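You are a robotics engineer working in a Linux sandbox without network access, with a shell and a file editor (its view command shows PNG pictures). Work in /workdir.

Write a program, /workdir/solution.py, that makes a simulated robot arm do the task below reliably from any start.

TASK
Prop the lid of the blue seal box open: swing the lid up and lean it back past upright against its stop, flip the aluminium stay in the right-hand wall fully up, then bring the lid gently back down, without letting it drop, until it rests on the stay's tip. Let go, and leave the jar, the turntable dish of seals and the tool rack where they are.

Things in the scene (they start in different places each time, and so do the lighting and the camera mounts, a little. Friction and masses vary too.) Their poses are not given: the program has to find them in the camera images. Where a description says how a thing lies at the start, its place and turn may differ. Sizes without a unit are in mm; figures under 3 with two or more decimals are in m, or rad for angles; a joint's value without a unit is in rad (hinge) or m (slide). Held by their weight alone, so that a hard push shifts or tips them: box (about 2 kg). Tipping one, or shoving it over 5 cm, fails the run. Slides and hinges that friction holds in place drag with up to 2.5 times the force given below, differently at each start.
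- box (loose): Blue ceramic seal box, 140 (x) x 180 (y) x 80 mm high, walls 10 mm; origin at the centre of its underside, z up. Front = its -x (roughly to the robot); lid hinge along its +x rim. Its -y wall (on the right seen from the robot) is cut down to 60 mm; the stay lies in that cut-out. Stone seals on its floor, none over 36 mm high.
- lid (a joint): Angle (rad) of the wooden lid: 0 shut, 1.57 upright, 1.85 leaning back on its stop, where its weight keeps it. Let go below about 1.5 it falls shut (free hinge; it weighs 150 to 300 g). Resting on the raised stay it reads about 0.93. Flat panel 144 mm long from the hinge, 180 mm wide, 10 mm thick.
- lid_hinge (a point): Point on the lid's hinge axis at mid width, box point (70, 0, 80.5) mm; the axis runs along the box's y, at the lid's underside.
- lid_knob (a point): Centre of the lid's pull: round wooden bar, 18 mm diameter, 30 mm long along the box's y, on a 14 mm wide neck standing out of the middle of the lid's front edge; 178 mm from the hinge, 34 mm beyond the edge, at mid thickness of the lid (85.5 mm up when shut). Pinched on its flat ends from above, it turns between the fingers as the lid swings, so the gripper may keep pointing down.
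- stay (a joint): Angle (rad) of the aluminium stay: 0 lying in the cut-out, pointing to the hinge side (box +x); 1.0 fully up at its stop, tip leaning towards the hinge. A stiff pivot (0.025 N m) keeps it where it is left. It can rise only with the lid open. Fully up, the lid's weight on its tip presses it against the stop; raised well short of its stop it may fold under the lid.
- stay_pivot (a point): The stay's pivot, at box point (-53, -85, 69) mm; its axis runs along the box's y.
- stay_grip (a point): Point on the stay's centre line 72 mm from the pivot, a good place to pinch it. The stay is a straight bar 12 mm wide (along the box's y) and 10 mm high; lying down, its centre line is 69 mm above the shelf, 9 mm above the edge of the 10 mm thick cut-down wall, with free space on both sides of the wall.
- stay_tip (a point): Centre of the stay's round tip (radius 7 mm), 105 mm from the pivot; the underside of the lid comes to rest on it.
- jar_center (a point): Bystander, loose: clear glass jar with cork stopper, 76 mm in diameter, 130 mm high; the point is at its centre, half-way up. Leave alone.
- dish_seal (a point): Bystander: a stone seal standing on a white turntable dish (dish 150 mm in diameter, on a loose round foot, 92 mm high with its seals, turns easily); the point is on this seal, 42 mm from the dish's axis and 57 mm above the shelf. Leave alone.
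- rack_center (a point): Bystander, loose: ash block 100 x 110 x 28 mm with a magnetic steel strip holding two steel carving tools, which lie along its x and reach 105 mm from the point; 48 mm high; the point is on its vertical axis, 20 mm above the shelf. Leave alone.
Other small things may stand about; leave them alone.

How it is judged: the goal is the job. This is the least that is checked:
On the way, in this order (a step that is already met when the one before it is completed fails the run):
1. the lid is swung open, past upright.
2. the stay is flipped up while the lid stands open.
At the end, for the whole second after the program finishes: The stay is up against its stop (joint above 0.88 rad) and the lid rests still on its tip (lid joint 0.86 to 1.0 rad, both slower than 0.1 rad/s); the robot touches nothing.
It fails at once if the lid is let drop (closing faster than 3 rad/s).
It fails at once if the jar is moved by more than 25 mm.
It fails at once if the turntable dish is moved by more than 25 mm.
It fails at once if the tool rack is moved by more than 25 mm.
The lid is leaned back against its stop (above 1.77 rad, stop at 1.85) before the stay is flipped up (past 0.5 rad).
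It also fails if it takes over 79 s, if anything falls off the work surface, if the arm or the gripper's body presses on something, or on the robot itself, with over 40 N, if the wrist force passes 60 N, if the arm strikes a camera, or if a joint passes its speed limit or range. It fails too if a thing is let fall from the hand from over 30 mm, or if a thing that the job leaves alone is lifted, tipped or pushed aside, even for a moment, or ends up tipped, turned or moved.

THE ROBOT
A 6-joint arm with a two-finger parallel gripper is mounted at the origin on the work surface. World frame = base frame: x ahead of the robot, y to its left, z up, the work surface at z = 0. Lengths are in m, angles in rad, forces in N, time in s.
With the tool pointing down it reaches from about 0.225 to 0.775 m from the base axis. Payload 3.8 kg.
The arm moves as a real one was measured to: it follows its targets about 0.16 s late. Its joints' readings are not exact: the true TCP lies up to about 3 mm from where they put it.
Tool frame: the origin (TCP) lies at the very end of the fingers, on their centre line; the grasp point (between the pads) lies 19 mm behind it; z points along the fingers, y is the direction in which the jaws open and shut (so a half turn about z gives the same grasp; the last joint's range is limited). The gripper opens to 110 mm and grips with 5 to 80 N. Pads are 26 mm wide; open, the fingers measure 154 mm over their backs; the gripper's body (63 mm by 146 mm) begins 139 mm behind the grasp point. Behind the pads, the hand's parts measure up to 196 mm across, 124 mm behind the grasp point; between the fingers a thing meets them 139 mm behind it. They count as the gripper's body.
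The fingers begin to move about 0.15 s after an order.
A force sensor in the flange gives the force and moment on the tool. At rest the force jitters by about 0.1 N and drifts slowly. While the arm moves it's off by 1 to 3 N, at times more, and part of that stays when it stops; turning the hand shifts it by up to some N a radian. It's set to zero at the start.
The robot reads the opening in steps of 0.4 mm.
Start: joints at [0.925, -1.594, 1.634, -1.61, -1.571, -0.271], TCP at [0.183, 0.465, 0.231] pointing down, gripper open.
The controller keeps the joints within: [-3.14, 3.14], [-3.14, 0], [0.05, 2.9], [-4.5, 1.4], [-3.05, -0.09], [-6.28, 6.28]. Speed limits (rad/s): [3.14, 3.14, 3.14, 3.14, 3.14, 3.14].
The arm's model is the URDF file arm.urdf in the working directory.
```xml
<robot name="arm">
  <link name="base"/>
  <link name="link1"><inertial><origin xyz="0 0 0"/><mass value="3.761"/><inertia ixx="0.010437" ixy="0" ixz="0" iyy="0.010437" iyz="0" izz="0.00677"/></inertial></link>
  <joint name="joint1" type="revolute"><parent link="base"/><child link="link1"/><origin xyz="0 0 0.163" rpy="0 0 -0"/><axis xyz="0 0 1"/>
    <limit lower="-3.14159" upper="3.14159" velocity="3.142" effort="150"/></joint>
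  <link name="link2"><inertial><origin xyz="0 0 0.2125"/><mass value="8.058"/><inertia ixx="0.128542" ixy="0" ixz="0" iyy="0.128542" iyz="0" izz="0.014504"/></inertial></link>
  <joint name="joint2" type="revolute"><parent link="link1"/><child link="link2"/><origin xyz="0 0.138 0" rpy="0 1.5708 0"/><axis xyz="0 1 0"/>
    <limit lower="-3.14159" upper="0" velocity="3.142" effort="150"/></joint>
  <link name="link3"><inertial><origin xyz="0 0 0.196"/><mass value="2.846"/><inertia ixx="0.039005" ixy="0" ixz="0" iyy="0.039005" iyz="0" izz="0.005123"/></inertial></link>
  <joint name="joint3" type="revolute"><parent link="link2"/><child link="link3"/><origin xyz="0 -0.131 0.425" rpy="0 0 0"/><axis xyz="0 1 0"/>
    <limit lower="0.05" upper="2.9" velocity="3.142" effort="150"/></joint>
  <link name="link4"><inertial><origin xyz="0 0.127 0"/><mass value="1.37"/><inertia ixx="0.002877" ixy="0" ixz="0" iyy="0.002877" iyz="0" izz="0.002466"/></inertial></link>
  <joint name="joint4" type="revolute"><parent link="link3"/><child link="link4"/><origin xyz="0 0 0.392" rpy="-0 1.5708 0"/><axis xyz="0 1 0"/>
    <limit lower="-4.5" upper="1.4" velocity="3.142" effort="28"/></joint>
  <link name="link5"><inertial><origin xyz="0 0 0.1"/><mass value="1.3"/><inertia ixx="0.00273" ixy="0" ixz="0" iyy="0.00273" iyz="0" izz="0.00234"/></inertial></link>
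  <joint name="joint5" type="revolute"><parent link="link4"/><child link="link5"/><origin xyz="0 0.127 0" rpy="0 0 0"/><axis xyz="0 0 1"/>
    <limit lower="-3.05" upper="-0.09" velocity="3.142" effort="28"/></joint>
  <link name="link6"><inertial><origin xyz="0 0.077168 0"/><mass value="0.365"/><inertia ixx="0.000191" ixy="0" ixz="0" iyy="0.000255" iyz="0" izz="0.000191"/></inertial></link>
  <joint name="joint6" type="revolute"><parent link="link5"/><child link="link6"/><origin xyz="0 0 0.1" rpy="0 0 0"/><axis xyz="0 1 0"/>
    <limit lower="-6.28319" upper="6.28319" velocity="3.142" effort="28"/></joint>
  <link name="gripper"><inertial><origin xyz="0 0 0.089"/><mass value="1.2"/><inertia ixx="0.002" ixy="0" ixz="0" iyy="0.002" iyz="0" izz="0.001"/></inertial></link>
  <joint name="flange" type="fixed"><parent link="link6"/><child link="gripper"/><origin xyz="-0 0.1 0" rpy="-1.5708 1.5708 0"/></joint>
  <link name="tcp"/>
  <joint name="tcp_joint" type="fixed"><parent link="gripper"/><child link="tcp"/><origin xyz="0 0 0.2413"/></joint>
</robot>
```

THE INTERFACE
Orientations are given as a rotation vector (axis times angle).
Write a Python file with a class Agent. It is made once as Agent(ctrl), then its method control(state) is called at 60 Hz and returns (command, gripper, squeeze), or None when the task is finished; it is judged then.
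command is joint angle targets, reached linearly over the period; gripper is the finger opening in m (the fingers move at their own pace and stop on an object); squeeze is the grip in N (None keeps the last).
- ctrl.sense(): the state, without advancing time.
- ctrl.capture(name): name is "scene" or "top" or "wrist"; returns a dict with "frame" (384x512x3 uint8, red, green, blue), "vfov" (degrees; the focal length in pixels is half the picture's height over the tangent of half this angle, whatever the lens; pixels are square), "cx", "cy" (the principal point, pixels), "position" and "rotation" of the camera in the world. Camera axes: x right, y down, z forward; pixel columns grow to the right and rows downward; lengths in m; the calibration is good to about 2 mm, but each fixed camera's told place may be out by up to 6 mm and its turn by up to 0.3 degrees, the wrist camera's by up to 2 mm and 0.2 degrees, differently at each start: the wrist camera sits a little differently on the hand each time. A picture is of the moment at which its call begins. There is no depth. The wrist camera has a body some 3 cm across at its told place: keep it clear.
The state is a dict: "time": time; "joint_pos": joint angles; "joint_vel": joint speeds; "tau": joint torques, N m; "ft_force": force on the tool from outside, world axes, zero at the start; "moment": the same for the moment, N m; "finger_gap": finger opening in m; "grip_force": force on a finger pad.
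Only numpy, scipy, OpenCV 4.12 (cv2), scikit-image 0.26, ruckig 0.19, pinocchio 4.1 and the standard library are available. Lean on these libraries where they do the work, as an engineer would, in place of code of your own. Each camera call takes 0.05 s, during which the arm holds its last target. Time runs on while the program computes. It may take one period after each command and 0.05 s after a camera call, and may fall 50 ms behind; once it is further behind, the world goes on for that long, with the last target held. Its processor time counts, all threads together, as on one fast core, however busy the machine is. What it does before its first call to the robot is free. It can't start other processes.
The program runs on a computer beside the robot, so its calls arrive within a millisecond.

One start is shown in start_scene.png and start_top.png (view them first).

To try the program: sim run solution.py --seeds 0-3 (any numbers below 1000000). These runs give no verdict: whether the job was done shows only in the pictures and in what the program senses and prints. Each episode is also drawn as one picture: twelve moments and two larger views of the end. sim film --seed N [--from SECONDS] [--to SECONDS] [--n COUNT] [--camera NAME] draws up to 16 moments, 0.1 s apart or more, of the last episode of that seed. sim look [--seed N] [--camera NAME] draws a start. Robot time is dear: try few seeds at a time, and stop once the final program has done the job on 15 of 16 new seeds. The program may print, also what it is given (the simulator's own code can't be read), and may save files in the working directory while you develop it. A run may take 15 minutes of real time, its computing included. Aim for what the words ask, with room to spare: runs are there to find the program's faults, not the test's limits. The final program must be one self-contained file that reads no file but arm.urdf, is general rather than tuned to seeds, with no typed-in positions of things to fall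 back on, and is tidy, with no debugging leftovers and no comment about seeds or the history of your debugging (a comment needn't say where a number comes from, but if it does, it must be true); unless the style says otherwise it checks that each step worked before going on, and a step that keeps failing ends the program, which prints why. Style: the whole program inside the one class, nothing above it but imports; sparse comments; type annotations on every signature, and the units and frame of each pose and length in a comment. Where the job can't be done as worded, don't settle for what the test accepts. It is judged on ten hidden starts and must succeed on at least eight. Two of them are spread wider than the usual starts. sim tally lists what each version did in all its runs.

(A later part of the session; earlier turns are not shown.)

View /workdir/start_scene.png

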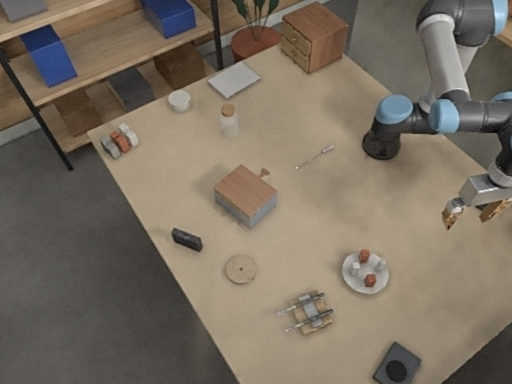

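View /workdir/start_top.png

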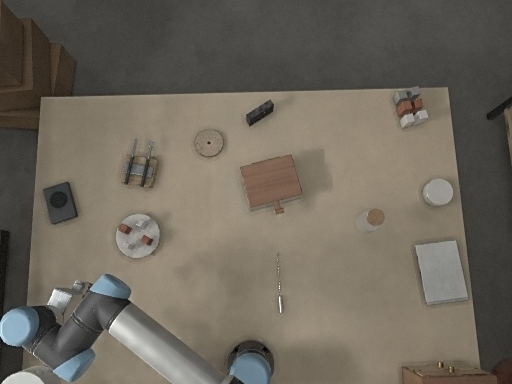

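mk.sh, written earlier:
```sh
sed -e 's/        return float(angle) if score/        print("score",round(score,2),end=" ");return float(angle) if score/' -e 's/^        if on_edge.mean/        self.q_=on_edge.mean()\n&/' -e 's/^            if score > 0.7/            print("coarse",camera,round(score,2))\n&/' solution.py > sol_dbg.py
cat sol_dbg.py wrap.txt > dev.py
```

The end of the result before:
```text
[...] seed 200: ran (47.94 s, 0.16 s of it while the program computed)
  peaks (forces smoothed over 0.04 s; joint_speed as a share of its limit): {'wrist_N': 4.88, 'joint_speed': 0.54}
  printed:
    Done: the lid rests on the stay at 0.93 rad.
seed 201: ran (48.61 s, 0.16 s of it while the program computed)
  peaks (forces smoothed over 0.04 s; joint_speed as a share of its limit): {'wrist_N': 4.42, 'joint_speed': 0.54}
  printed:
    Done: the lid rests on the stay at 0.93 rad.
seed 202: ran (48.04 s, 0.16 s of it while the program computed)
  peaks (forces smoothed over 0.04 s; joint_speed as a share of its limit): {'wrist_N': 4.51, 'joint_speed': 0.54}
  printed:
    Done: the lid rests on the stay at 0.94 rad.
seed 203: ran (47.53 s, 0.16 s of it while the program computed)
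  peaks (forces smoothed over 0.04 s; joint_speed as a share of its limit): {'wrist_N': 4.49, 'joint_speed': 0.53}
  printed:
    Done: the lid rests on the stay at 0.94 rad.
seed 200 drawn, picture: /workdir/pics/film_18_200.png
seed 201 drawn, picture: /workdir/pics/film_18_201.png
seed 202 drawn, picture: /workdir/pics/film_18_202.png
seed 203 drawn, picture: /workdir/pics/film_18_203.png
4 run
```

```bash
cd /workdir; sim run solution.py --seeds 204-209 | grep -v drawn
```

View /workdir/pics/film_18_201.png

```text
seed 204: ran (48.13 s, 0.15 s of it while the program computed)
  peaks (forces smoothed over 0.04 s; joint_speed as a share of its limit): {'wrist_N': 4.01, 'joint_speed': 0.54}
  printed:
    Done: the lid rests on the stay at 0.92 rad.
seed 205: ran (48.28 s, 0.15 s of it while the program computed)
  peaks (forces smoothed over 0.04 s; joint_speed as a share of its limit): {'wrist_N': 4.92, 'joint_speed': 0.53}
  printed:
    Done: the lid rests on the stay at 0.93 rad.
seed 206: ran (47.69 s, 0.16 s of it while the program computed)
  peaks (forces smoothed over 0.04 s; joint_speed as a share of its limit): {'wrist_N': 4.54, 'joint_speed': 0.53}
  printed:
    Done: the lid rests on the stay at 0.93 rad.
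seed 207: ran (48.72 s, 0.15 s of it while the program computed)
  peaks (forces smoothed over 0.04 s; joint_speed as a share of its limit): {'wrist_N': 5.39, 'joint_speed': 0.54}
  printed:
    Done: the lid rests on the stay at 0.93 rad.
seed 208: ran (48.23 s, 0.13 s of it while the program computed)
  peaks (forces smoothed over 0.04 s; joint_speed as a share of its limit): {'wrist_N': 4.77, 'joint_speed': 0.54}
  printed:
    Done: the lid rests on the stay at 0.93 rad.
seed 209: ran (47.74 s, 0.16 s of it while the program computed)
  peaks (forces smoothed over 0.04 s; joint_speed as a share of its limit): {'wrist_N': 4.21, 'joint_speed': 0.53}
  printed:
    Done: the lid rests on the stay at 0.93 rad.
6 run
```

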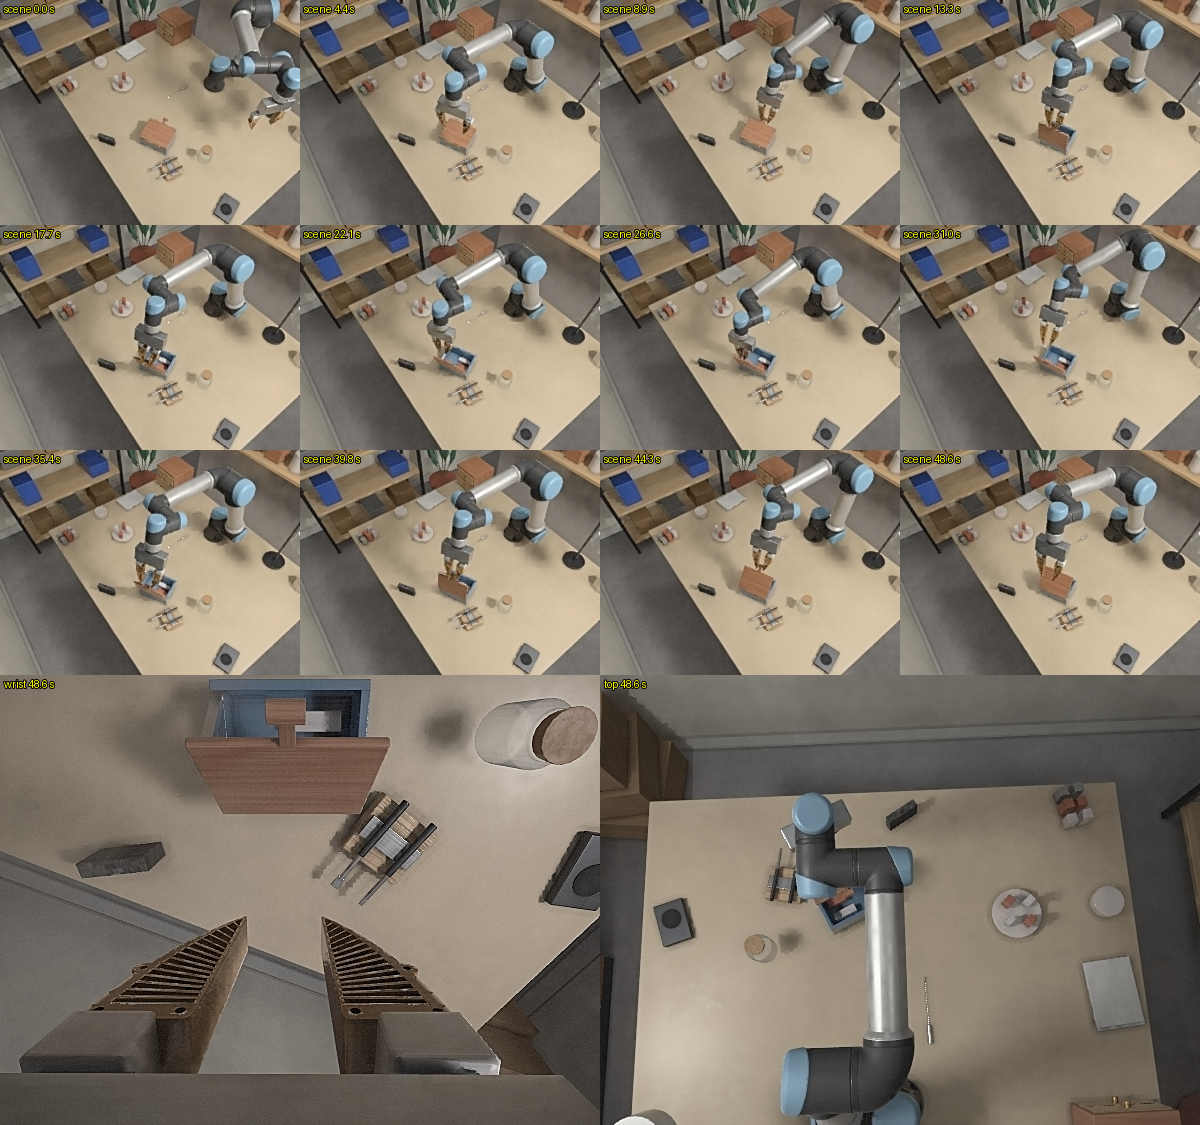

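```bash
cd /workdir; sim run solution.py --seeds 210-215 | grep -v drawn; python -c "
import cv2,glob,numpy as np
F=[glob.glob(f'pics/film_*_{s}.png')[0] for s in range(200,216)]
T=[]
for f in F:
    i=cv2.imread(f);T.append(np.vstack([np.hstack([i[40:225,50:290],i[490:675,950:1190]]),i[675:900,60:540]]))
cv2.imwrite('m.png',np.vstack([np.hstack(T[r:r+4]) for r in range(0,16,4)]))"; sim tally
```

View /workdir/m.png

```text
seed 210: ran (48.44 s, 0.16 s of it while the program computed)
  peaks (forces smoothed over 0.04 s; joint_speed as a share of its limit): {'wrist_N': 4.64, 'joint_speed': 0.54}
  printed:
    Done: the lid rests on the stay at 0.94 rad.
seed 211: ran (48.68 s, 0.16 s of it while the program computed)
  peaks (forces smoothed over 0.04 s; joint_speed as a share of its limit): {'wrist_N': 4.84, 'joint_speed': 0.54}
  printed:
    Done: the lid rests on the stay at 0.93 rad.
seed 212: ran (47.98 s, 0.17 s of it while the program computed)
  peaks (forces smoothed over 0.04 s; joint_speed as a share of its limit): {'wrist_N': 5.05, 'joint_speed': 0.54}
  printed:
    Done: the lid rests on the stay at 0.94 rad.
seed 213: ran (47.74 s, 0.16 s of it while the program computed)
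  peaks (forces smoothed over 0.04 s; joint_speed as a share of its limit): {'wrist_N': 4.94, 'joint_speed': 0.53}
  printed:
    Done: the lid rests on the stay at 0.93 rad.
seed 214: ran (48.48 s, 0.14 s of it while the program computed)
  peaks (forces smoothed over 0.04 s; joint_speed as a share of its limit): {'wrist_N': 4.77, 'joint_speed': 0.54}
  printed:
    Done: the lid rests on the stay at 0.93 rad.
seed 215: ran (48.65 s, 0.13 s of it while the program computed)
  peaks (forces smoothed over 0.04 s; joint_speed as a share of its limit): {'wrist_N': 4.65, 'joint_speed': 0.54}
  printed:
    Done: the lid rests on the stay at 0.93 rad.
6 run
version 1, probe.py: 2 runs, on seeds 1-2; peak wrist force 0 N, highest fall 0 mm, largest shift of a thing to be left alone 0 mm
version 2, probe2.py: 2 runs, on seeds 1-2; peak wrist force 1 N, highest fall 0 mm, largest shift of a thing to be left alone 0 mm
version 3, dev.py: 1 runs, on seeds 2; peak wrist force 6 N, highest fall 0 mm, largest shift of a thing to be left alone 0 mm
version 4, dev.py: 3 runs, on seeds 1,6-7; peak wrist force 6 N, highest fall 0 mm, largest shift of a thing to be left alone 0 mm
version 5, dev.py: 2 runs, on seeds 7-8; peak wrist force 5 N, highest fall 0 mm, largest shift of a thing to be left alone 0 mm
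version 6, dev.py: 4 runs, on seeds 100-103; peak wrist force 5 N, highest fall 0 mm, largest shift of a thing to be left alone 0 mm
version 7, solution.py as it stands: 16 runs, on seeds 200-215; peak wrist force 5 N, highest fall 0 mm, largest shift of a thing to be left alone 0 mm
```

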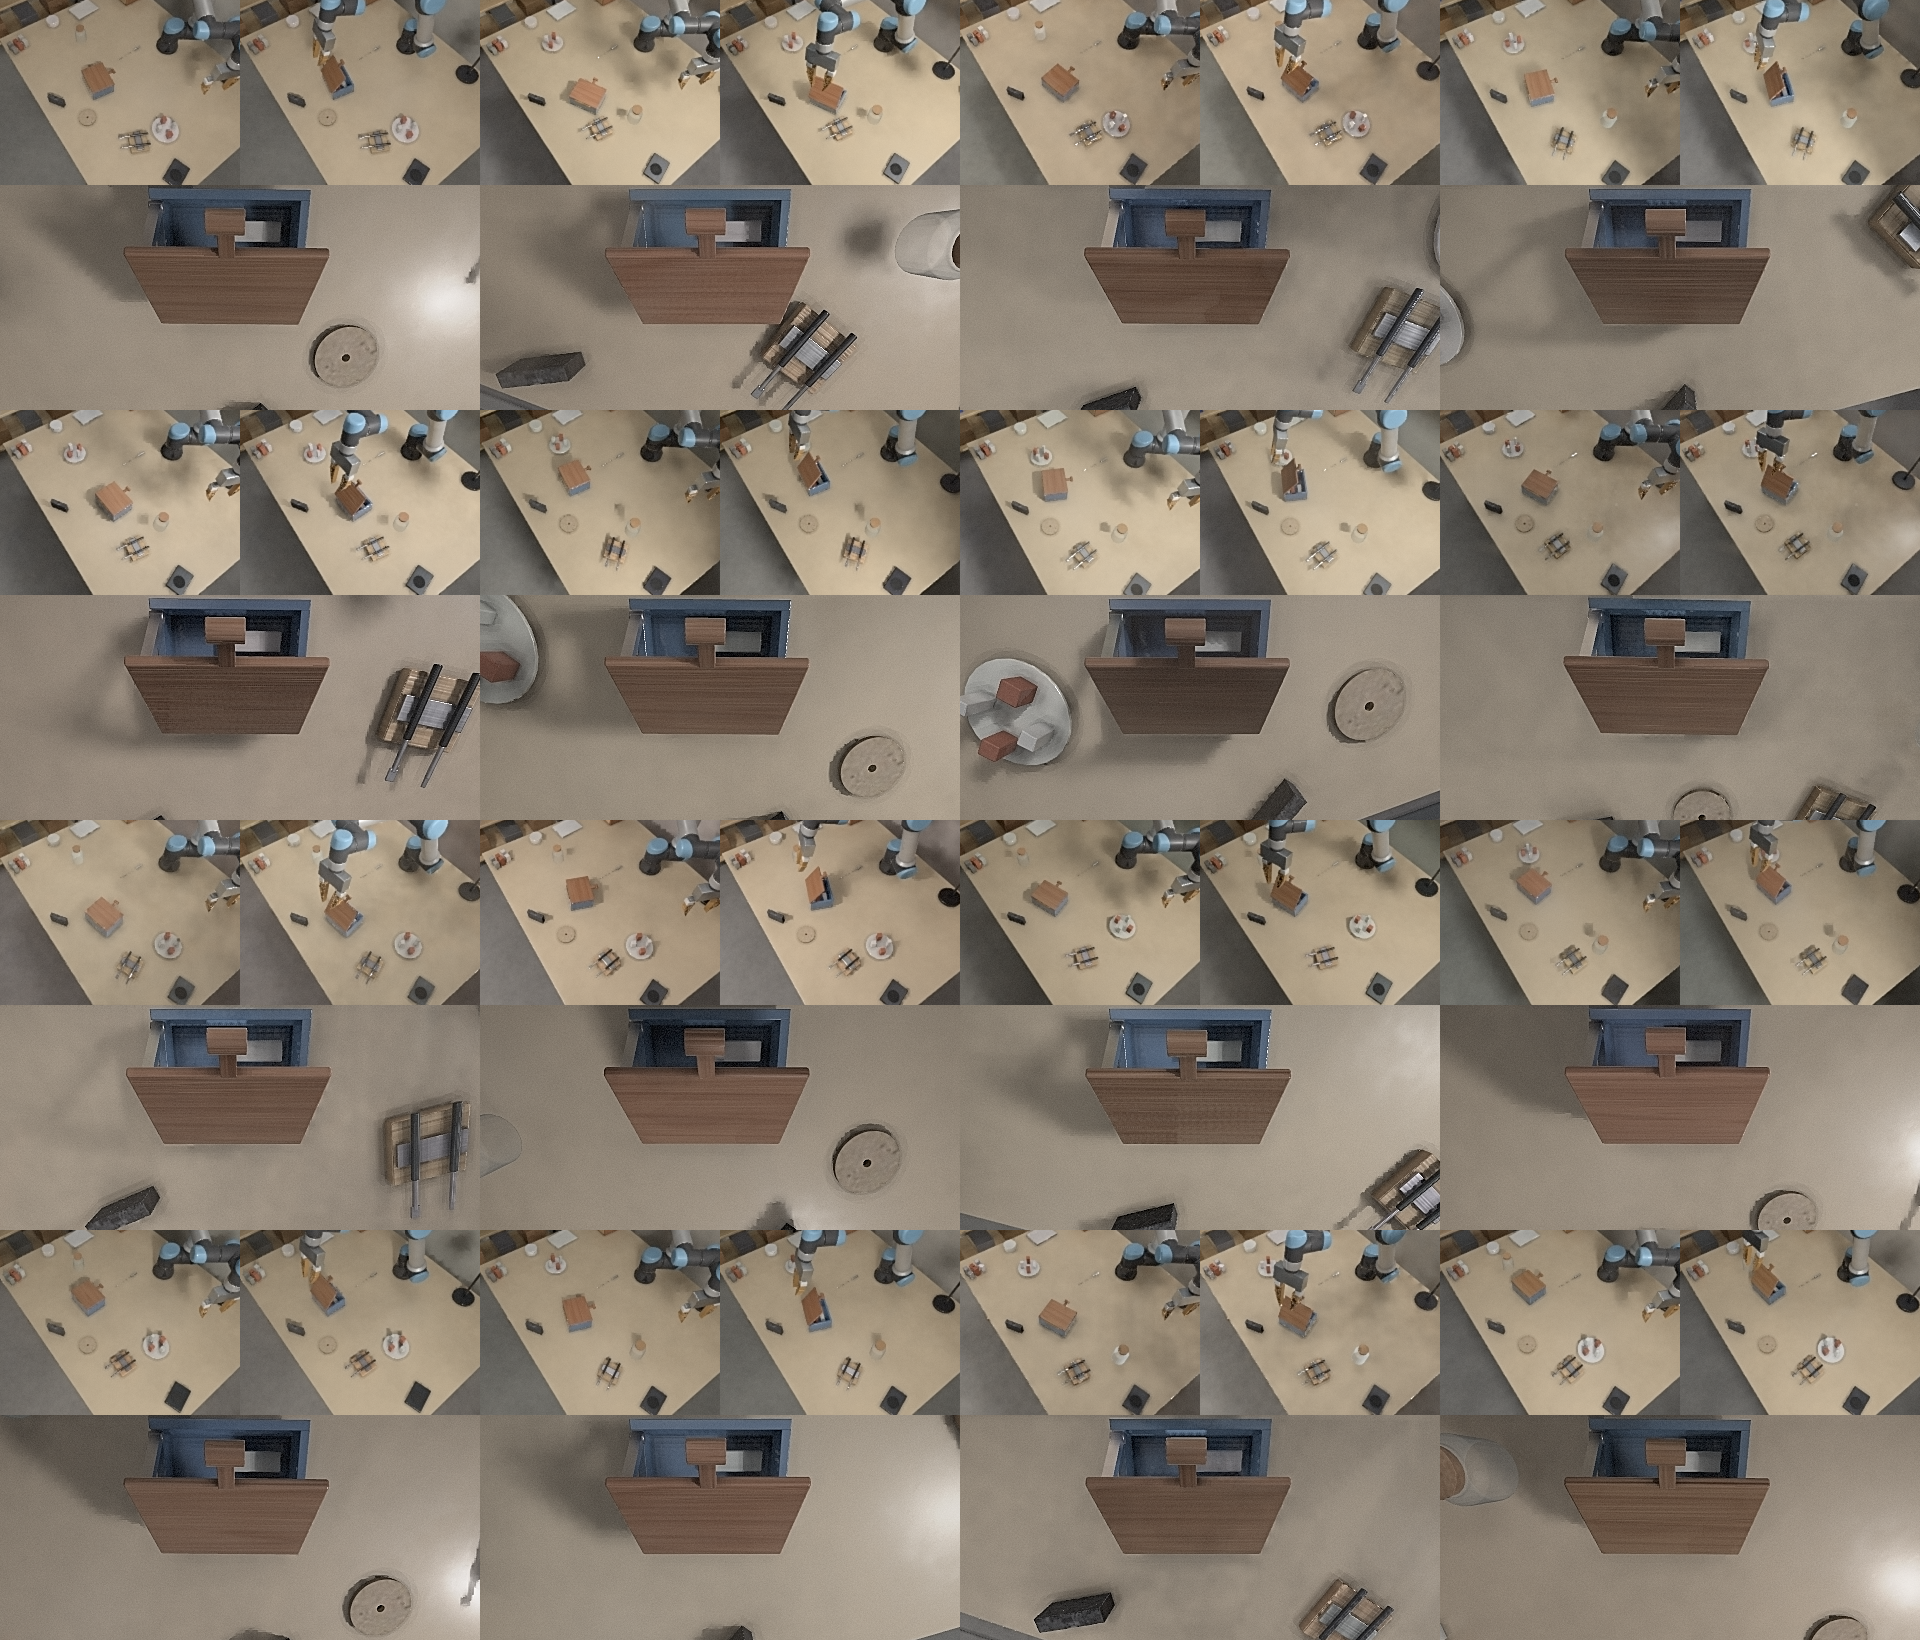

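```bash
cd /workdir; rm -rf data __pycache__ dev.py sol_dbg.py v1.py probe.py probe2.py t.py st.py kin.py show.py mk.sh wrap.txt m.png m2.png f1.png w1.png; ls
```

```text
arm.urdf
pics
solution.py
start_scene.png
start_top.png
```

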